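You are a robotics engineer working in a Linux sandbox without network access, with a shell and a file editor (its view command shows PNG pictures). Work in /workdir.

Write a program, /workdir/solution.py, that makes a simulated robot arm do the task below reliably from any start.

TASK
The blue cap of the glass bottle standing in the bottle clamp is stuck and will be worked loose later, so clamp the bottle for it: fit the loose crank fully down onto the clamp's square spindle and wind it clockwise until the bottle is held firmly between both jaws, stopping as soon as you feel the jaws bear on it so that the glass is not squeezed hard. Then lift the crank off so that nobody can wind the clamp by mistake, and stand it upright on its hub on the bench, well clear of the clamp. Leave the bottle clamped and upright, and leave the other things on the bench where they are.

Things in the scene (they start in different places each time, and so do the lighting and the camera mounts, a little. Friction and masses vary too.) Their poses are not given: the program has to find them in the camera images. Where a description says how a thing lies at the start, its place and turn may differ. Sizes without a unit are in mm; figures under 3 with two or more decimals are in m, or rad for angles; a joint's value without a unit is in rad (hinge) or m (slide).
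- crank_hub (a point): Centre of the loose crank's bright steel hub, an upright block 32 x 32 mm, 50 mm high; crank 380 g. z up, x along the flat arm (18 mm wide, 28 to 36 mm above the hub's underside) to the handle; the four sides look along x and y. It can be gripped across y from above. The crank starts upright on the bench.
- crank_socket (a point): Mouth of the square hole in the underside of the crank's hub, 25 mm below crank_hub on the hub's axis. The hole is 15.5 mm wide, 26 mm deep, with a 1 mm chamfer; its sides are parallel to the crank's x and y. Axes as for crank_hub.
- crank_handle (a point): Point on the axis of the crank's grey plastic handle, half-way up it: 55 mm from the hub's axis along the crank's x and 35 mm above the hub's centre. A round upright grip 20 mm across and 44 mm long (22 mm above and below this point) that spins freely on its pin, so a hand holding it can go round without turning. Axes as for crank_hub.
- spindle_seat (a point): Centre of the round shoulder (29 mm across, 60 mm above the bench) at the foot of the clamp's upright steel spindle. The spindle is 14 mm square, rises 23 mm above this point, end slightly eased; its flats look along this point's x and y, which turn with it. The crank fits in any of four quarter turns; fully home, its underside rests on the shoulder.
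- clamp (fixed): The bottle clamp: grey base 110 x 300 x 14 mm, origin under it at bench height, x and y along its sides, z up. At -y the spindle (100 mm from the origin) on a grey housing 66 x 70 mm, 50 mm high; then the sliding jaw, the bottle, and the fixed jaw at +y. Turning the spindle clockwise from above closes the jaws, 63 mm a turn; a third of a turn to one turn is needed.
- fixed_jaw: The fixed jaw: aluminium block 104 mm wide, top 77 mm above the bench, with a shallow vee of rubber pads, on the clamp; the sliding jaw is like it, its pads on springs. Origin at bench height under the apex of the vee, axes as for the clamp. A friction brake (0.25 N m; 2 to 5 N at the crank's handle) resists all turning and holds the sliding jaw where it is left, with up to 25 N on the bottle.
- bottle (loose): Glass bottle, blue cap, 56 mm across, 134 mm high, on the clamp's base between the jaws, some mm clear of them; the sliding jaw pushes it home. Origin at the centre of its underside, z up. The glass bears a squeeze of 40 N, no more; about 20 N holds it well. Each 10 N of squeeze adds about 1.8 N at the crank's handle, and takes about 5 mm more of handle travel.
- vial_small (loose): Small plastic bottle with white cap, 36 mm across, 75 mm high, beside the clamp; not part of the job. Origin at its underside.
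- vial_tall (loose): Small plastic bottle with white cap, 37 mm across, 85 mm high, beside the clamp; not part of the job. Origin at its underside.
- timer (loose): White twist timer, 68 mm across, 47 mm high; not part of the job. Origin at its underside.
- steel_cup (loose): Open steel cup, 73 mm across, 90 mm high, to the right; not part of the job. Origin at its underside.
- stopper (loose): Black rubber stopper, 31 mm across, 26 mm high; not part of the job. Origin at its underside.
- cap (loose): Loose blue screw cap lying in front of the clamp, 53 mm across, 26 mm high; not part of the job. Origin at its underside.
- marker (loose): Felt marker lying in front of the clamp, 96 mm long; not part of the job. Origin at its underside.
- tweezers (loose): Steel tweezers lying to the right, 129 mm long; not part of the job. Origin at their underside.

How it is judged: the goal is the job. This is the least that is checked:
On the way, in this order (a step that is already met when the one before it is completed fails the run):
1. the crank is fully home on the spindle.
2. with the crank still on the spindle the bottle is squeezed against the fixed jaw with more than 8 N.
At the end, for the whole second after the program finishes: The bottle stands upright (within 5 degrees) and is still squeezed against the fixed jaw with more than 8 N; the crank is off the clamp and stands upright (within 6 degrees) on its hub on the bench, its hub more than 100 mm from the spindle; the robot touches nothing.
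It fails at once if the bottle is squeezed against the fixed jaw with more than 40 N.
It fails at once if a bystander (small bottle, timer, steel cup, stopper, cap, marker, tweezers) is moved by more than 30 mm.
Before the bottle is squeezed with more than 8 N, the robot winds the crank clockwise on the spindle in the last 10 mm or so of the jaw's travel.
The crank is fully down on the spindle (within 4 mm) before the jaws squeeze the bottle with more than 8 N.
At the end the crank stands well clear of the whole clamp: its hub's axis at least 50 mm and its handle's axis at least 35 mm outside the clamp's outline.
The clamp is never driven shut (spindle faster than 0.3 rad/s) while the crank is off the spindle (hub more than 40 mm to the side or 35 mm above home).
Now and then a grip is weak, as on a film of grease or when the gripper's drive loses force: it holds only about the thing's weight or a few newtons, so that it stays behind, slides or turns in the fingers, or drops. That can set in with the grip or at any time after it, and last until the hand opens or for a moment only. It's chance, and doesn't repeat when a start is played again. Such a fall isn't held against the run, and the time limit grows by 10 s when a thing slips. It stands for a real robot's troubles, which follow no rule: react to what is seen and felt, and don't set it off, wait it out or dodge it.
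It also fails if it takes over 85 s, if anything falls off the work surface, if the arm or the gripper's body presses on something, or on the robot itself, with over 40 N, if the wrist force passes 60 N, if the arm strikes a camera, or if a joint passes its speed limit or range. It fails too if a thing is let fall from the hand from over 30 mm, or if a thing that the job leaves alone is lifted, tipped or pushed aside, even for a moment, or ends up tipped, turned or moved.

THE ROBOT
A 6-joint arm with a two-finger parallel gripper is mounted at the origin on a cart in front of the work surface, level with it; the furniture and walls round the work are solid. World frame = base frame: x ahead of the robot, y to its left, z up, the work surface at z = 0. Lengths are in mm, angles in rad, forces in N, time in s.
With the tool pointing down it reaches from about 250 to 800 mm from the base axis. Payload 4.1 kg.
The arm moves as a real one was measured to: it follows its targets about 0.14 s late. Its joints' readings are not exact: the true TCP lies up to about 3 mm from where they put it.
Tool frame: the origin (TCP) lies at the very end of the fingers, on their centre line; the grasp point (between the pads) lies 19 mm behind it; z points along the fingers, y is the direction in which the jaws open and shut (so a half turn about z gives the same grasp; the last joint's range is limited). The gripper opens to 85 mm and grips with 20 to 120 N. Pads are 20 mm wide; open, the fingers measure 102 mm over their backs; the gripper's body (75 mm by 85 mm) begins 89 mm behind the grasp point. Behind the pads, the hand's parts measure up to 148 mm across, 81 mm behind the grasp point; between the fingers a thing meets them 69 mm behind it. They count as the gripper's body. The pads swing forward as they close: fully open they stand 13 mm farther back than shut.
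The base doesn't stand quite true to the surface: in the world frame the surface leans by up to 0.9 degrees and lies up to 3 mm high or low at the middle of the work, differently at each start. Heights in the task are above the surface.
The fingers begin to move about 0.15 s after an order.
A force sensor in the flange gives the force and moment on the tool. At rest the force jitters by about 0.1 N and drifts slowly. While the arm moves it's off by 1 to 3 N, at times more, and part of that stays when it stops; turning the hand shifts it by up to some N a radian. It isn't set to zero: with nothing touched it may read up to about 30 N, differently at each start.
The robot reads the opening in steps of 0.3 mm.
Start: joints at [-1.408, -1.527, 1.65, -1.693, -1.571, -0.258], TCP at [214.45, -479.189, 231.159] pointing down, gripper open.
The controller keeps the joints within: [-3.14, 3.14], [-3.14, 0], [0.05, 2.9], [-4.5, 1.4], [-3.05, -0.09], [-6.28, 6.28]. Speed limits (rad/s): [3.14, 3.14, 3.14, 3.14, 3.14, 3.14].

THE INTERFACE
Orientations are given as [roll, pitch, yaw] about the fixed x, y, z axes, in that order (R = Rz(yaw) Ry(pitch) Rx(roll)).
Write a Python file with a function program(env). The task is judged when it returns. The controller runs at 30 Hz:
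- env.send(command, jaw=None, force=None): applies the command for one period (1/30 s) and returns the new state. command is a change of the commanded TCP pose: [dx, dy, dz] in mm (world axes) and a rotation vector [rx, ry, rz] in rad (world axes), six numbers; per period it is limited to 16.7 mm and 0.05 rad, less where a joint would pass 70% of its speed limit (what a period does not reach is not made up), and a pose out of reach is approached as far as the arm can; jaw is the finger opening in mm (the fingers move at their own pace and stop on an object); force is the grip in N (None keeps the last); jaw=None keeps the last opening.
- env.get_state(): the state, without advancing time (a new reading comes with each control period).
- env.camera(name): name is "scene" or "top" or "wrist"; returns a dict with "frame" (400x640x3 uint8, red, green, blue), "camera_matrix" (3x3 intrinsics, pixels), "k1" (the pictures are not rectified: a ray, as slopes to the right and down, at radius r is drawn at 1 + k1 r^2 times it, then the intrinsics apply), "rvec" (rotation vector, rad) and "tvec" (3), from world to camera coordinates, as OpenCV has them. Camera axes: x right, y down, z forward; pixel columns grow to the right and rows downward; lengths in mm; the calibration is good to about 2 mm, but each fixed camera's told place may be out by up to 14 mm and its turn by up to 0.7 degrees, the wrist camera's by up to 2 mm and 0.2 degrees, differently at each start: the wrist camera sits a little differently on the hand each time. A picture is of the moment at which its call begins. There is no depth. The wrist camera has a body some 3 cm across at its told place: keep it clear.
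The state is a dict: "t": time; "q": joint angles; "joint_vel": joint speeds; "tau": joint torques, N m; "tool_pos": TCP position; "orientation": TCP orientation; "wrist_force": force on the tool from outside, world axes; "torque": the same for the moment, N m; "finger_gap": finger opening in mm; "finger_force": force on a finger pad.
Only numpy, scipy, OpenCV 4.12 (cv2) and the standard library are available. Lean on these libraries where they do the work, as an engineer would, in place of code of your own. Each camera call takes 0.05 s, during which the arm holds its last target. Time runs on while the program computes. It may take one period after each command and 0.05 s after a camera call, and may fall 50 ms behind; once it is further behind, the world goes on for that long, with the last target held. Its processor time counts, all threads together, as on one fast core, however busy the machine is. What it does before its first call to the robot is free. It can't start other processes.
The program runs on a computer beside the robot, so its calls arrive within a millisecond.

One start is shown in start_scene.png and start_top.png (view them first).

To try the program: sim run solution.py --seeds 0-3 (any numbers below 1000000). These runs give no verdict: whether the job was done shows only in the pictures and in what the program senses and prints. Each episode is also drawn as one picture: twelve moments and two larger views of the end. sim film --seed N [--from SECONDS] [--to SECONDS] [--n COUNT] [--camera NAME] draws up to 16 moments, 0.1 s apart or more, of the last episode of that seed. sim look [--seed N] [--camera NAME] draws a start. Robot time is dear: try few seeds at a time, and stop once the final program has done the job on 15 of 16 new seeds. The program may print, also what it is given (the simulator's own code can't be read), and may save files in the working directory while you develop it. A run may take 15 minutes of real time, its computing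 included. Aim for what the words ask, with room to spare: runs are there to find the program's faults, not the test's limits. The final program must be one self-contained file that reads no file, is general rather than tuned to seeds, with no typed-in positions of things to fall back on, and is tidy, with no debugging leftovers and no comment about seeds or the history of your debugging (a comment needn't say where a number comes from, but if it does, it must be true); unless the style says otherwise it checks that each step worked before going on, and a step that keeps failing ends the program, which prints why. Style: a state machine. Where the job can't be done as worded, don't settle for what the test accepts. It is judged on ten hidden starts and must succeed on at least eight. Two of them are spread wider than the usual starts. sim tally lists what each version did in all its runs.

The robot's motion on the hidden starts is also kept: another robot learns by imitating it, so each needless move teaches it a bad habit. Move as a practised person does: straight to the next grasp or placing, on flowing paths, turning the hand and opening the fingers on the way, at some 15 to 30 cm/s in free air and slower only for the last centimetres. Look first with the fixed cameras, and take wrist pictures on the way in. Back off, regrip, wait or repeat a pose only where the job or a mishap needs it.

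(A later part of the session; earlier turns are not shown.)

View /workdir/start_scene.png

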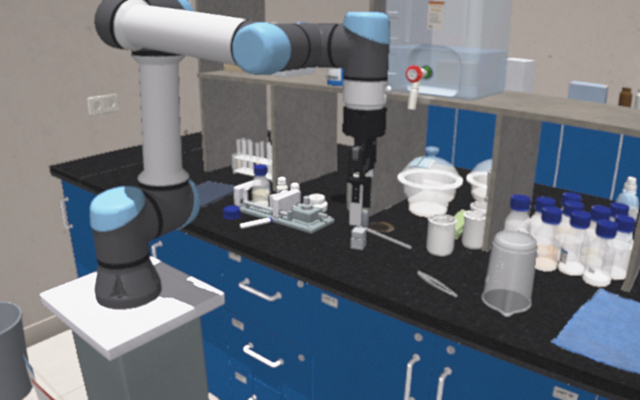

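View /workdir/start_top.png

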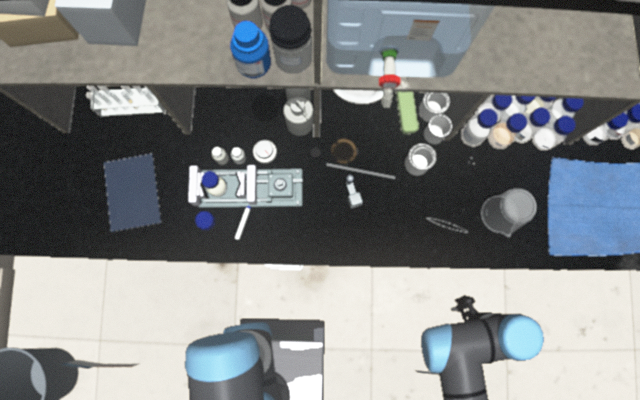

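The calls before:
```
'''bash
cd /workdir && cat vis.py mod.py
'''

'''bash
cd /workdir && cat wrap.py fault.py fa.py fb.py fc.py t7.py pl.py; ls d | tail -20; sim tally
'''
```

```text
import cv2
import numpy as np
from scipy.spatial.transform import Rotation

cv2.setNumThreads(1)


# ---------------------------------------------------------------- geometry

def wrap(angle, period=2 * np.pi):
    return (angle + period / 2) % period - period / 2


def ramp(x, low, high):
    return float(np.clip((x - low) / (high - low), 0, 1))


def limited(vector, most):
    return vector * min(1.0, most / (np.linalg.norm(vector) + 1e-12))


def wave(yaw):
    return np.stack([np.ones_like(yaw), np.cos(yaw), np.sin(yaw)], -1)


def fit_wave(yaws, values, weights, restraint):
    """Coefficients of wave(yaw) that fit the values; restraint holds the sine and cosine parts small."""
    A = wave(yaws)
    return np.linalg.solve(A.T @ (A * weights[:, None]) + np.diag([0, restraint, restraint]), A.T @ (weights * values))


def rot(vector):
    return cv2.Rodrigues(np.asarray(vector, float))[0]


class Pose:
    """A rigid frame: position in mm and rotation matrix."""

    def __init__(self, p, R):
        self.p, self.R = np.array(p, float), R

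    @staticmethod
    def upright(p, yaw):
        return Pose(p, rot([0, 0, yaw]))

    @property
    def yaw(self):
        return np.arctan2(self.R[1, 0], self.R[0, 0])

    @property
    def tilt(self):
        return np.arccos(np.clip(self.R[2, 2], -1, 1))

    def __call__(self, points):
        return np.asarray(points, float) @ self.R.T + self.p

    def __mul__(self, other):
        return Pose(self(other.p), self.R @ other.R)

    def inv(self):
        return Pose(-self.R.T @ self.p, self.R.T)


def box(xs, ys, zs, radius=0.0):
    """Corner points of a box, its edges rounded off by radius."""
    signs = np.array([(i, j, k) for i in (-1, 1) for j in (-1, 1) for k in (-1, 1)])
    spans = np.array([xs, ys, zs], float)
    corners = spans.mean(1) + signs * (np.abs(spans[:, 1] - spans[:, 0]) / 2 - radius)
    if not radius:
        return corners
    fan = signs[1:].clip(0, 1)
    fan = fan / np.linalg.norm(fan, axis=1, keepdims=True)
    return (corners[:, None] + radius * signs[:, None] * fan).reshape(-1, 3)


def lathe(x, y, profile, n=20):
    """Points of an upright round body, from its (radius, height) profile."""
    a = np.arange(n) * 2 * np.pi / n
    return np.vstack([np.c_[x + r * np.cos(a), y + r * np.sin(a), np.full(n, z)] for r, z in profile])


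# ---------------------------------------------------------------- pictures and edge fitting

class View:
    """One picture with its calibration."""

    def __init__(self, shot):
        self.rgb, self.K, self.k1 = shot["frame"], np.asarray(shot["camera_matrix"]), shot["k1"]
        self.to_camera = Pose(np.ravel(shot["tvec"]), rot(shot["rvec"]))
        self.centre = self.to_camera.inv().p
        grey = cv2.cvtColor(self.rgb, cv2.COLOR_RGB2GRAY).astype(np.float32)
        self.grey = cv2.GaussianBlur(grey, (0, 0), 0.6)
        self.log = np.log(self.grey + 12)

    def slopes(self, points):
        c = self.to_camera(points)
        return c[..., :2] / np.maximum(c[..., 2:], 5.0)

    def project(self, points):
        u = self.slopes(points)
        r2 = np.minimum((u * u).sum(-1, keepdims=True), 1.8)
        return u * (1 + self.k1 * r2) * self.K[[0, 1], [0, 1]] + self.K[:2, 2]

    def on_plane(self, pixel, z):
        u = cv2.undistortPoints(np.array([[pixel]], float), self.K, np.array([self.k1, 0, 0, 0]))
        ray = self.to_camera.R.T @ np.r_[u.ravel(), 1]
        return self.centre + ray * (z - self.centre[2]) / ray[2]

    def contains(self, pixels, margin=0):
        size = np.array(self.grey.shape[::-1])
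        return ((pixels >= margin) & (pixels <= size - 1 - margin)).all(-1)

    def hull(self, points):
        """The points that make up a convex body's outline, in order."""
        return points[cv2.convexHull(self.slopes(points).astype(np.float32), returnPoints=False).ravel()]

    def covered(self, points, bodies, margin):
        """Which points are drawn within margin pixels of any of the convex bodies."""
        u = self.slopes(points)
        hit = np.zeros(len(u), bool)
        for body in bodies:
            a = self.slopes(self.hull(body))
            e = np.roll(a, -1, 0) - a
            n = np.c_[e[:, 1], -e[:, 0]] / (np.linalg.norm(e, axis=1, keepdims=True) + 1e-12)
            hit |= (u @ n.T - (a * n).sum(1)).max(1) < margin / self.K[0, 0]
        return hit

    def shows(self, points, hidden):
        """Which points are in the picture and not behind the hidden bodies."""
        return self.contains(self.project(points), 4) & ~self.covered(points, hidden, 2.0)

    def mask(self, bodies):
        """A picture that is 255 on and close to the convex bodies and 0 elsewhere."""
        image = np.zeros(self.grey.shape, np.uint8)
        for body in bodies:
            cv2.fillConvexPoly(image, cv2.convexHull(np.int32(self.project(body))), 255)
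        return cv2.dilate(image, np.ones((9, 9), np.uint8))

    def outline(self, body, spacing):
        """Evenly spaced points on a convex body's outline, and the outward normals in the picture."""
        a = self.hull(body)
        e = np.roll(a, -1, 0) - a
        ends = np.r_[0, np.cumsum(np.linalg.norm(self.slopes(a + e) - self.slopes(a), axis=1))] * self.K[0, 0]
        s = (np.arange(max(6, int(ends[-1] / spacing))) + 0.5)
        s *= ends[-1] / len(s)
        i = np.searchsorted(ends, s) - 1
        points = a[i] + e[i] * ((s - ends[i]) / (ends[i + 1] - ends[i]))[:, None]
        return points, self.normals(points, e[i])

    def normals(self, points, tangents):
        t = self.project(points + 0.01 * tangents) - self.project(points)
        return np.c_[t[:, 1], -t[:, 0]] / (np.linalg.norm(t, axis=1, keepdims=True) + 1e-12)


def sample(image, pixels):
    return cv2.remap(image, pixels.astype(np.float32), None, cv2.INTER_LINEAR, borderMode=cv2.BORDER_REPLICATE)


def find_edges(view, points, normals, signs, reach):
    """Distance along each normal to the nearest clear step in brightness, and that step's weight.

    signs: +1 where the picture must darken along the normal, -1 where it must brighten, 0 for either.
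    """
    s = np.arange(-reach - 1.5, reach + 1.6, 0.5)
    line = sample(view.grey, view.project(points)[:, None] + normals[:, None] * s[:, None])
    step = line[:, :-2] - line[:, 2:]
    step = np.where(signs[:, None] == 0, np.abs(step), step * signs[:, None])
    contrast = step / (line[:, :-2] + line[:, 2:] + 16) * 2
    s = s[1:-1]
    peak = (step[:, 1:-1] >= step[:, :-2]) & (step[:, 1:-1] > step[:, 2:])
    merit = peak * np.minimum(contrast[:, 1:-1], 0.5) * np.exp(-0.5 * (s[1:-1] / reach) ** 2)
    row, k = np.arange(len(points)), merit.argmax(1) + 1
    a, b, c = step[row, k - 1], step[row, k], step[row, k + 1]
    offset = s[k] + 0.25 * np.clip((a - c) / np.minimum(a - 2 * b + c, -1e-6), -1, 1)
    return offset, np.clip((merit.max(1) - 0.03) / 0.08, 0, 1)


def fit(view, edges, start, spread, hidden, reaches=(6, 4, 3, 2, 2), fewest=50):
    """Move a pose until the model's edges lie on the picture's.

    spread: how far the pose may be from start, along and about its own axes.
    Returns the pose and the share of the unhidden edge points (counted as at least fewest) that were found.
    """
    pose, moved, share = start, np.zeros(6), 0.0
    stiffness = np.diag(1 / np.square(spread))
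    for reach in reaches:
        points, normals, signs = edges(view, pose)
        seen = view.shows(points, hidden)
        if seen.sum() < 20:
            return start, 0.0
        points, normals, signs = points[seen], normals[seen], signs[seen]
        offset, weight = find_edges(view, points, normals, signs, reach)
        pixels = view.project(points)
        J = np.stack([((view.project(points + d) - pixels) * normals).sum(1) for d in np.eye(3)], 1)
        J = np.c_[J @ start.R, np.cross(points - pose.p, J) @ start.R]
        d = np.zeros(6)
        for scale in (reach / 2, reach / 3, reach / 4):
            w = weight / (1 + ((offset - J @ d) / scale) ** 2) ** 2
            d = np.linalg.solve(J.T @ (J * w[:, None]) + stiffness, J.T @ (w * offset) - stiffness @ moved)
        moved += d
        pose = Pose(pose.p + start.R @ d[:3], rot(start.R @ d[3:]) @ pose.R)
        share = np.sum((weight > 0.5) & (np.abs(offset - J @ d) < 1.0)) / max(len(points), fewest)
    return pose, share


# ---------------------------------------------------------------- models of the things

# Crank: origin at the socket's mouth, x towards the handle.
HUB_WIDTH, HANDLE_RADIUS = 32.0, 55.0
HUB_FOOT = box((-16, 16), (-16, 16), (0, 28))
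HUB_LEDGE = box((-16, 16), (-16, 16), (27.9, 28))
HUB_HEAD = box((-16, 16), (-16, 16), (24, 50), 3.5)
CRANK_ARM = np.vstack([box((10, 57), (-9, 9), (28, 36), 1.5), lathe(HANDLE_RADIUS, 0, [(8.7, 29), (8.7, 35)], 12)])
HANDLE = lathe(HANDLE_RADIUS, 0, [(8, 38), (9.7, 50), (10, 60), (9.7, 70), (8, 82)], 16)
CRANK = [HUB_FOOT, HUB_HEAD, CRANK_ARM, HANDLE]
STANDING = [np.eye(3)]
FALLEN = [rot([0, 0.528, 0]), rot([0, -np.pi / 2, 0]), rot([np.pi / 2, 0, 0]), rot([-np.pi / 2, 0, 0])]

# Clamp: origin at the spindle's seat, y towards the bottle.
SEAT_HEIGHT, SPINDLE_HEIGHT, CAP_HEIGHT = 60.0, 23.0, 143.0
BASE_X, BASE_Y = (-54.6, 54.6), (-59.5, 240)
BASE = box(BASE_X, BASE_Y, (-60, -46), 2)
HOUSING = box((-33, 33), (-35, 35), (-46, -10))
JAWS = box((-52, 52), (60, 240), (-46, 17))
DARK_RING = lathe(0, 0, [(18.9, -10), (18.9, -8.7)], 32)
SHOULDER = lathe(0, 0, [(14.2, 0)], 32)
SCREWS = [lathe(x, y, [(2.8, -8.3)], 12) for x in (-25, 25) for y in (-26, 26)]
SPINDLE = lathe(0, 0, [(9, 0), (9, SPINDLE_HEIGHT)], 12)
SPINDLE_YAWS = np.radians(np.arange(0, 90, 1.5))
JAW_THICKNESS = 21.0
JAW_SHUT = 125.1                    # the sliding jaw's place when the bottle is first nipped
JAW_PER_RAD = 63 / (2 * np.pi)
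TORQUE_PER_NEWTON = 0.0099          # spindle torque for each newton of squeeze
SQUEEZE_PER_RAD = 100.0
SOCKET_PLAY = 0.11                  # the crank's free turn on the spindle, either way


def hand_bodies(tool, gap):
    """The parts of the hand that hide things from the wrist camera."""
    parts = [box((-90, -6), (-130, 130), (-90, -89))]
    for side in (-1, 1):
        parts.append(box((-10, 10), (side * gap / 2, side * (gap / 2 + 8)), (-50, -1)))
        parts.append(box((-30, 8), (side * (gap / 2 + 2), side * 75), (-75, -50)))
        parts.append(box((-60, -4), (side * (gap / 2 - 8), side * 75), (-75, -60)))
    return [tool(part) for part in parts]


def crank_bodies(pose):
    return [pose(part) for part in CRANK]


def gather(view, pieces):
    """Edge points, normals and signs of (body, sign, spacing in pixels, bodies that hide it) pieces."""
    points, normals, signs = [], [], []
    for body, sign, spacing, others in pieces:
        p, n = view.outline(body, spacing)
        keep = ~view.covered(p, others, 0.7)
        points.append(p[keep])
        normals.append(n[keep])
        signs.append(np.full(keep.sum(), sign))
    return np.vstack(points), np.vstack(normals), np.concatenate(signs)


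def crank_edges(view, pose):
    """The crank's outline before the dark bench."""
    parts = crank_bodies(pose)
    return gather(view, [(part, 1, 2.0, [p for p in parts if p is not part]) for part in parts])


def crank_edges_from_above(view, pose):
    """The upright crank's edges before any background."""
    foot, head, arm, handle = crank_bodies(pose)
    ledge = pose(HUB_LEDGE)
    return gather(view, [(foot, 0, 2.0, [head, arm, handle]), (ledge, 1, 2.0, [head, arm, handle]),
                         (head, 0, 2.0, [ledge, handle]), (arm, 0, 2.0, [head, handle]), (handle, 0, 2.0, [])])


def clamp_edges(view, pose):
    spindle = [pose(SPINDLE)]
    pieces = [(pose(BASE), 1, 5.0, [pose(JAWS), pose(HOUSING)]),
              (pose(DARK_RING), -1, 2.0, spindle), (pose(SHOULDER), 1, 2.0, spindle)]
    return gather(view, pieces + [(pose(screw), 1, 2.5, []) for screw in SCREWS])


def outside_base(clamp, xy):
    """Distance of bench positions from the clamp's outline."""
    local = (xy - clamp.p[:2]) @ Pose.upright(clamp.p, clamp.yaw).R[:2, :2]
    low, high = np.array([BASE_X, BASE_Y]).T
    return np.linalg.norm(np.maximum(np.maximum(low - local, local - high), 0), axis=-1)


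# ---------------------------------------------------------------- finding the things

class BenchMap:
    """The plane at height z within the arm's reach, seen square from above."""

    CELL, CORNER, SHAPE = 3.0, np.array([300.0, -690.0]), (160, 380)
    XY = CORNER + CELL * np.moveaxis(np.indices(SHAPE), 0, -1)

    def __init__(self, view, z, hidden=()):
        self.pixels = view.project(np.dstack([self.XY, np.full(self.SHAPE, z)]))
        self.log = cv2.GaussianBlur(sample(view.log, self.pixels), (0, 0), 1.2)
        self.seen = view.contains(self.pixels, 2) & (sample(view.mask(hidden), self.pixels) == 0)

    def rise(self, size):
        """How much brighter each cell is than its surroundings, for things under size mm across."""
        kernel = np.ones((int(size / self.CELL) | 1,) * 2, np.uint8)
        return cv2.morphologyEx(np.where(self.seen, self.log, np.float32(6)), cv2.MORPH_TOPHAT, kernel) * self.seen

    def bare(self):
        """+1 where bare bench is seen, -1 where something else is, 0 where nothing is seen."""
        taken = (self.rise(40) > 0.25) | (self.log > np.percentile(self.log[self.seen], 35) + 1.0)
        return self.seen * np.where(taken, -1, 1)

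    @classmethod
    def at(cls, image, xy):
        return sample(image, ((xy - cls.CORNER) / cls.CELL)[..., ::-1])


def brightness_steps(view, pixels, normals, width, full=0.4):
    """How clearly the picture darkens along the normals, from -1 to 1; a drop of full in log brightness counts 1."""
    pixels, normals = np.broadcast_arrays(pixels, normals)
    flat, step = pixels.reshape(-1, pixels.shape[-2], 2), width * normals.reshape(-1, pixels.shape[-2], 2)
    drop = sample(view.log, flat - step) - sample(view.log, flat + step)
    return np.clip(drop / full, -1, 1).reshape(pixels.shape[:-1])


def edge_score(view, points, outward, width, seen=True, full=0.4):
    """For each row of points, how clearly the picture darkens in the outward direction."""
    pixels = view.project(points)
    normals = view.project(points + outward) - pixels
    normals /= np.linalg.norm(normals, axis=-1, keepdims=True) + 1e-9
    return (brightness_steps(view, pixels, normals, width, full) * view.contains(pixels, 3) * seen).mean(-1)


def slide(view, edges, guess, radius, hidden):
    """Shift a rough pose over the bench, by up to radius mm, to where its edges show best."""
    points, normals, signs = edges(view, guess)
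    seen = np.flatnonzero(view.shows(points, hidden))[::2]
    if len(seen) < 15:
        return guess
    middle = points[seen].mean(0)
    span = np.arange(-radius, radius + 1, 2.5)
    shifts = np.stack(np.meshgrid(span, span, [0.0]), -1).reshape(-1, 3)
    moves = view.project(middle + shifts) - view.project(middle)
    steps = brightness_steps(view, view.project(points[seen]) + moves[:, None], normals[seen] * signs[seen, None], 2.0)
    return Pose(guess.p + shifts[steps.mean(1).argmax()], guess.R)


def spot_clamp(view):
    """The clamp's rough pose: the outline of its base, sought round each blue cap. None if there is none."""
    caps = BenchMap(view, CAP_HEIGHT)
    red, green, blue = np.moveaxis(sample(view.rgb, caps.pixels).astype(float), -1, 0)
    _, _, stats, centres = cv2.connectedComponentsWithStats(np.uint8(blue > 1.45 * np.maximum(red, green) + 10))
    area = stats[:, cv2.CC_STAT_AREA] * caps.CELL ** 2
    yaws, sideways, lengths = np.radians(np.arange(-180, 180, 2)), np.arange(-12, 13, 3), np.arange(170, 290, 2)
    x = np.c_[np.cos(yaws), np.sin(yaws), 0 * yaws][:, None, None]
    y = np.cross([0, 0, 1], x)
    best = (0.5, None)
    for centre in centres[(area > 500) & (area < 4500)]:
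        foot = np.r_[caps.CORNER + caps.CELL * centre[::-1], 12.0]
        axis = foot + sideways[:, None, None] * x - np.linspace(10, 200, 16)[:, None] * y
        sides = np.minimum(*(edge_score(view, axis + side * BASE_X[1] * x, side * x, 1.3) for side in (-1, 1)))
        i, j = np.unravel_index(sides.argmax(), sides.shape)
        u, v = x[i, 0, 0], y[i, 0, 0]
        ends = foot + sideways[j] * u - lengths[:, None, None] * v
        end = edge_score(view, ends + np.linspace(-48, 48, 12)[:, None] * u, -v, 1.3)
        k = cv2.GaussianBlur(end, (0, 0), 1.5).argmax()
        score = min(sides[i, j], end[k])
        if score > best[0]:
            best = (score, Pose.upright([*(ends[k, 0] - BASE_Y[0] * v)[:2], SEAT_HEIGHT], yaws[i]))
    return best[1]


def match_crank(view, xy, bench_z, attitudes, radius):
    """Correlate drawings of the crank resting near xy with the picture; returns the best (score, pose)."""
    best = (-1.0, None)
    anchor = view.project([*xy, bench_z + 25])
    scale = view.K[0, 0] / view.to_camera([*xy, bench_z + 25])[2]
    margin, play = int(10 * scale) + 2, int(radius * scale) + 1
    for R in attitudes:
        lowest = (np.vstack(CRANK) @ R[2]).min()
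        pose = Pose([*(xy - R[:2, 2] * 25), bench_z - lowest], R)
        shapes = [view.project(body) for body in crank_bodies(pose)]
        low = np.maximum(np.vstack(shapes).min(0) - margin, play).astype(int)
        high = np.minimum(np.vstack(shapes).max(0) + margin, np.array(view.log.shape[::-1]) - play).astype(int)
        if (high - low).min() < 30 * scale:
            continue
        drawing = np.zeros((high - low)[::-1], np.float32)
        for shape, shade in zip(shapes, (0.7, 1.0, 1.0, 0.55)):
            cv2.fillConvexPoly(drawing, cv2.convexHull(np.int32((shape - low) * 16)), shade, cv2.LINE_8, 4)
        window = view.log[low[1] - play:high[1] + play, low[0] - play:high[0] + play]
        scores = cv2.matchTemplate(window, cv2.GaussianBlur(drawing, (0, 0), 1.0), cv2.TM_CCOEFF_NORMED)
        _, score, _, at = cv2.minMaxLoc(scores)
        if score > best[0] and drawing.std() > 0.1:
            shift = view.on_plane(anchor + at - play, bench_z + 25)[:2] - xy
            best = (score, Pose(pose.p + [*shift, 0], R))
    return best


def spot_crank(view, clamp, rests, hidden=(), near=None):
    """Rough (score, pose) of the crank in each of its ways to rest, for one small bright thing after another."""
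    bench_z = clamp.p[2] - SEAT_HEIGHT
    bench = BenchMap(view, bench_z + 35, hidden)
    away = outside_base(clamp, bench.XY)
    bright = np.clip(bench.rise(110) - 0.2, 0, 0.9) / 0.9 * (away > 8)
    blob = cv2.blur(bright, (9, 9)) - 1.2 * cv2.blur(bright, (31, 31))
    peaks = np.argwhere((blob == cv2.dilate(blob, np.ones((13, 13)))) & (blob > 0.2) & (away > 15))
    if near is None:
        peaks = sorted(peaks, key=lambda c: -blob[tuple(c)] * min(away[tuple(c)], 80))[:24]
    else:
        distance = np.linalg.norm(bench.XY - near, axis=-1)
        peaks = sorted((c for c in peaks if distance[tuple(c)] < 200), key=lambda c: distance[tuple(c)])[:4]
    for cell in peaks:
        found = []
        for rest in rests:
            attitudes = [rot([0, 0, k * np.pi / 8]) @ rest for k in range(16)]
            score, pose = match_crank(view, bench.XY[tuple(cell)], bench_z, attitudes, 26)
            if score > 0.5:
                attitudes = [rot([0, 0, k * 0.09]) @ pose.R for k in range(-2, 3)]
                found.append(match_crank(view, pose([0, 0, 25])[:2], bench_z, attitudes, 5))
        yield from sorted((f for f in found if f[0] > 0.65), key=lambda f: -f[0])


def jaw_position(view, clamp, hidden):
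    """How far the middle of the sliding jaw's block is from the spindle, or None if it is not clearly seen."""
    places = np.arange(50, 135, 0.5)
    scores = []
    for side in (-1, 1):
        edge = np.broadcast_arrays(np.linspace(-45, 45, 19), places[:, None] + side * JAW_THICKNESS / 2, 16.5)
        points = clamp(np.stack(edge, -1))
        seen = sample(view.mask(hidden), view.project(points)) == 0
        scores.append(edge_score(view, points, side * clamp.R[:, 1], 2.0, seen, 0.2))
    score = cv2.GaussianBlur(np.sqrt(np.maximum(scores, 0).prod(0)), (0, 0), 2).ravel()
    return places[score.argmax()] if score.max() > 0.4 else None


def spindle_votes(view, clamp, hidden):
    """For each of SPINDLE_YAWS, how well the square spindle's edges would lie on the picture's."""
    if not view.shows(clamp(SPINDLE), hidden).all():
        return np.zeros(len(SPINDLE_YAWS))
    angle = (SPINDLE_YAWS[:, None] + np.arange(4) * np.pi / 2).reshape(-1, 1, 1)
    out = np.concatenate([np.cos(angle), np.sin(angle), 0 * angle], -1)
    along, up = np.cross([0, 0, 1], out), np.array([0, 0, 1.0])
    t = np.linspace(-0.8, 0.8, 9)[:, None]
    facing = ((view.centre - clamp.p - 7 * out) * out).sum(-1) > 0
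    beside = ((view.centre - clamp.p - 7 * along) * along).sum(-1) > 0
    lines = [(6.8 * out + 7 * t * along + SPINDLE_HEIGHT * up, along, 1.0),
             (7 * out + 7 * t * along, along, 0.7 * facing),
             (7 * out + 7 * along + SPINDLE_HEIGHT * (1 + t) / 2 * up, up, 0.7 * (facing ^ beside))]
    votes = 0
    for points, tangent, weight in lines:
        pixels = view.project(clamp.p + points)
        d = view.project(clamp.p + points + tangent) - pixels
        length = np.linalg.norm(d, axis=-1, keepdims=True) + 1e-9
        normal = d[..., ::-1] * [1, -1] / length
        profile = np.stack([sample(view.log, pixels + s * normal) for s in (-1.5, -0.75, 0, 0.75, 1.5)])
        steps = np.clip(profile[2:] - profile[:-2], -0.3, 0.3)
        strength = np.sqrt(np.abs(steps.mean(-1))).max(0)[:, None]
        votes = votes + (strength * weight * length.mean(1)).reshape(-1, 4).sum(1)
    return votes - votes.mean()


def spindle_yaw(votes):
    """The middle of the votes' peak."""
    weight = np.maximum(votes - 0.5 * votes.max(), 0)
    weight[np.abs(wrap(SPINDLE_YAWS - SPINDLE_YAWS[votes.argmax()], np.pi / 2)) > 0.25] = 0
    return np.angle(weight @ np.exp(4j * SPINDLE_YAWS)) / 4
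```

```text

_program = program
class _Env:
    def __init__(s, env): s.e=env; s.log=[]; s.pics=[]
    def get_state(s): return s.e.get_state()
    def send(s, c, jaw=None, force=None):
        if _FAULT: jaw, force = _FAULT(s, jaw, force)
        st=s.e.send(c, jaw=jaw, force=force); s.log.append((list(c),jaw,st)); return st
    def camera(s, n):
        st=s.e.get_state(); c=s.e.camera(n); s.pics.append((n,st,c)); return c
_FAULT=None
def program(env):
    import pickle, os, traceback
    e=_Env(env)
    try: _program(e)
    except Exception: print(traceback.format_exc())
    k=int(abs(e.log[0][2]['wrist_force'][2])*1000)
    n=len([f for f in os.listdir('d') if f.startswith('run')])
    print('log',f'd/run{n}_{k}.pkl'); pickle.dump((e.log,e.pics),open(f'd/run{n}_{k}.pkl','wb'))

def debug(*a):
    print('      #',*[np.round(x,3).tolist() if isinstance(x,(np.ndarray,float)) else x for x in a])

import functools
_cur={'n':None,'t':0,'count':Counter()}
def _hook(name):
    f=getattr(Job,name)
    @functools.wraps(f)
    def g(self):
        _cur['n']=name; _cur['t']=self.arm.t; _cur['job']=self; return f(self)
    setattr(Job,name,g)
for _n in 'look approach grip carry fit_crank wind regrip lift_off set_down let_go search stand_up'.split(): _hook(_n)
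_act={}
def _FAULT(e,jaw,force):
    t=e.e.get_state()['t']
    if _act:
        if t>_act['end'] or (jaw and jaw>1): _act.clear()
        else: return (36.0,force) if _act['kind']=='open' else (jaw,20)
    if _PLAN:
        name,cond,kind,dur=_PLAN[0]
        if _cur['n']==name and cond(t-_cur['t'],_cur['job']):
            _PLAN.pop(0); _act.update(kind=kind,end=t+dur); print('   >>> FAULT',name,kind,round(t,2),_cur['job'].arm.p.round())
    return jaw,force
_off=lambda j: np.linalg.norm(j.arm.p[:2]-j.clamp.p[:2])

import functools
_cur={'n':None,'t':0,'count':Counter()}
def _hook(name):
    f=getattr(Job,name)
    @functools.wraps(f)
    def g(self):
        _cur['n']=name; _cur['t']=self.arm.t; _cur['job']=self; return f(self)
    setattr(Job,name,g)
for _n in 'look approach grip carry fit_crank wind regrip lift_off set_down let_go search stand_up'.split(): _hook(_n)
_act={}
def _FAULT(e,jaw,force):
    t=e.e.get_state()['t']
    if _act:
        if t>_act['end'] or (jaw and jaw>1): _act.clear()
        else: return (36.0,force) if _act['kind']=='open' else (jaw,20)
    if _PLAN:
        name,cond,kind,dur=_PLAN[0]
        if _cur['n']==name and cond(t-_cur['t'],_cur['job']):
            _PLAN.pop(0); _act.update(kind=kind,end=t+dur); print('   >>> FAULT',name,kind,round(t,2),_cur['job'].arm.p.round())
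    return jaw,force
_off=lambda j: np.linalg.norm(j.arm.p[:2]-j.clamp.p[:2])
_PLAN=[('carry',lambda t,j:t>0.55,'open',0.4),('set_down',lambda t,j:j.clamped and _off(j)>85,'open',0.4)]

import functools
_cur={'n':None,'t':0,'count':Counter()}
def _hook(name):
    f=getattr(Job,name)
    @functools.wraps(f)
    def g(self):
        _cur['n']=name; _cur['t']=self.arm.t; _cur['job']=self; return f(self)
    setattr(Job,name,g)
for _n in 'look approach grip carry fit_crank wind regrip lift_off set_down let_go search stand_up'.split(): _hook(_n)
_act={}
def _FAULT(e,jaw,force):
    t=e.e.get_state()['t']
    if _act:
        if t>_act['end'] or (jaw and jaw>1): _act.clear()
        else: return (36.0,force) if _act['kind']=='open' else (jaw,20)
    if _PLAN:
        name,cond,kind,dur=_PLAN[0]
        if _cur['n']==name and cond(t-_cur['t'],_cur['job']):
            _PLAN.pop(0); _act.update(kind=kind,end=t+dur); print('   >>> FAULT',name,kind,round(t,2),_cur['job'].arm.p.round())
    return jaw,force
_off=lambda j: np.linalg.norm(j.arm.p[:2]-j.clamp.p[:2])
_PLAN=[('fit_crank',lambda t,j:t>0.75,'open',0.3),('wind',lambda t,j:t>1.2,'weak',3),('wind',lambda t,j:j.gauge.nipped_at is not None,'open',0.3),('lift_off',lambda t,j:t>0.12,'open',3)]

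import functools
_cur={'n':None,'t':0,'count':Counter()}
def _hook(name):
    f=getattr(Job,name)
    @functools.wraps(f)
    def g(self):
        _cur['n']=name; _cur['t']=self.arm.t; _cur['job']=self; return f(self)
    setattr(Job,name,g)
for _n in 'look approach grip carry fit_crank wind regrip lift_off set_down let_go search stand_up'.split(): _hook(_n)
_act={}
def _FAULT(e,jaw,force):
    t=e.e.get_state()['t']
    if _act:
        if t>_act['end'] or (jaw and jaw>1): _act.clear()
        else: return (36.0,force) if _act['kind']=='open' else (jaw,20)
    if _PLAN:
        name,cond,kind,dur=_PLAN[0]
        if _cur['n']==name and cond(t-_cur['t'],_cur['job']):
            _PLAN.pop(0); _act.update(kind=kind,end=t+dur); print('   >>> FAULT',name,kind,round(t,2),_cur['job'].arm.p.round())
    return jaw,force
_off=lambda j: np.linalg.norm(j.arm.p[:2]-j.clamp.p[:2])
JAW_SHUT+=15
_fit=Job.fit_crank
@functools.wraps(_fit)
def _f(self):
    g=self.arm.p+[1.8,-1.6,0]; self.fly(g,self.arm.angles+[.09,0],.2); return _fit(self)
Job.fit_crank=_f
_PLAN=[('lift_off',lambda t,j:t>0.3,'open',0.5)]
import pickle,sys,numpy as np
np.set_printoptions(suppress=True,linewidth=200)
log,pics=pickle.load(open(sys.argv[1],'rb')); t0,t1=map(float,sys.argv[2:4]); z=None
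for c,j,s in log:
    if t0<s['t']<t1:
        x=np.r_[s['tool_pos'],s['orientation'][2],s['wrist_force'],s['torque']]
        if z is None: z=x
        d=x-z; print('%.2f'%s['t'],np.round(np.array(c[:3])*30,1),d[:3].round(2),d[3].round(3),d[4:7].round(1),d[7:].round(2),round(s['finger_gap'],1),round(s['finger_force']))
import pickle,sys,cv2,numpy as np
def plot(f,out='a.png',t0=0,t1=99):
    log,pics=pickle.load(open(f,'rb'))
    S=[l[2] for l in log]; t=np.array([s['t'] for s in S]); m=(t>=t0)&(t<=t1)
    g=lambda k:np.array([s[k] for s in S])
    cmd=np.cumsum([l[0] for l in log],0); P=g('tool_pos'); cmd[:,:3]+=[214.448,-479.189,231.155]
    rows=[('z',np.c_[P[:,2],cmd[:,2]]),('speed',np.linalg.norm(np.gradient(P,t,axis=0),axis=1)[:,None]),('cmd-p',np.clip(cmd[:,:3]-P,-3,3)),('F',g('wrist_force')-g('wrist_force')[0]),('Txy',g('torque')[:,:2]-g('torque')[0,:2]),('Tz',g('torque')[:,2:]),('q6',g('q')[:,5:]),('gap',g('finger_gap')[:,None]),('ff',g('finger_force')[:,None])]
    H,W=200,1800; ims=[]; t=t[m]
    for n,y in rows:
        y=y[m]; im=np.full((H,W,3),255,np.uint8); lo,hi=y.min(),y.max()+1e-6
        X=lambda t_:(t_-t[0])/(t[-1]-t[0])*(W-80)+70
        for k in range(int(t[0])+1,int(t[-1])+1): cv2.line(im,(int(X(k)),0),(int(X(k)),H),(225,)*3); cv2.putText(im,str(k),(int(X(k)),H-2),0,.4,(0,0,0))
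        for v in np.linspace(lo,hi,5): yy=int(H-15-(v-lo)/(hi-lo)*(H-30)); cv2.line(im,(70,yy),(W,yy),(225,)*3); cv2.putText(im,'%.2f'%v,(0,yy+4),0,.45,(0,0,0))
        for j in range(y.shape[1]): cv2.polylines(im,[np.c_[X(t),H-15-(y[:,j]-lo)/(hi-lo)*(H-30)].astype(np.int32)],0,[(0,0,255),(0,160,0),(255,0,0)][j],1,cv2.LINE_AA)
        cv2.putText(im,n,(80,20),0,.7,(0,0,0)); ims.append(im)
    cv2.imwrite(out,np.vstack(ims))
if __name__=='__main__': plot(sys.argv[1],sys.argv[2],*map(float,sys.argv[3:]))
run19_3973.pkl
run1_20289.pkl
run20_7475.pkl
run21_7306.pkl
run22_7922.pkl
run23_4043.pkl
run24_5338.pkl
run25_7843.pkl
run26_5560.pkl
run2_838.pkl
run3_4492.pkl
run4_17758.pkl
run5_2817.pkl
run6_1690.pkl
run7_929.pkl
run8_10309.pkl
run9_9242.pkl
start0.pkl
start1.pkl
survey.pkl
version 1, p0.py: 2 runs, on seeds 0-1; peak wrist force 0 N, highest fall 0 mm, largest shift of a thing to be left alone 0 mm
version 2, p1.py: 1 runs, on seeds 0; peak wrist force 1 N, highest fall 0 mm, largest shift of a thing to be left alone 0 mm
version 3, dev.py: 2 runs, on seeds 0-1; peak wrist force 18 N, highest fall 0 mm, largest shift of a thing to be left alone 0 mm
version 4, dev.py: 3 runs, on seeds 1-3; peak wrist force 21 N, highest fall 0 mm, largest shift of a thing to be left alone 0 mm
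version 5, dev.py: 3 runs, on seeds 2-4; peak wrist force 22 N, highest fall 0 mm, largest shift of a thing to be left alone 0 mm
version 6, dev.py: 6 runs, on seeds 5-10; peak wrist force 29 N, highest fall 0 mm, largest shift of a thing to be left alone 0 mm
version 7, dev.py: 7 runs, on seeds 5-6,10-14; peak wrist force 16 N, highest fall 0 mm, largest shift of a thing to be left alone 0 mm
version 8, dev.py: 3 runs, on seeds 11-13; peak wrist force 16 N, highest fall 58 mm, largest shift of a thing to be left alone 0 mm
version 9, dev.py: 3 runs, on seeds 11-13; peak wrist force 16 N, highest fall 67 mm, largest shift of a thing to be left alone 0 mm
version 10, dev.py: 2 runs, on seeds 12,15; peak wrist force 16 N, highest fall 52 mm, largest shift of a thing to be left alone 0 mm
version 11, dev.py: 1 runs, on seeds 16; peak wrist force 23 N, highest fall 8 mm, largest shift of a thing to be left alone 0 mm
version 12, dev.py: 1 runs, on seeds 17; peak wrist force 15 N, highest fall 6 mm, largest shift of a thing to be left alone 0 mm
The program as it stands hasn't run.
```

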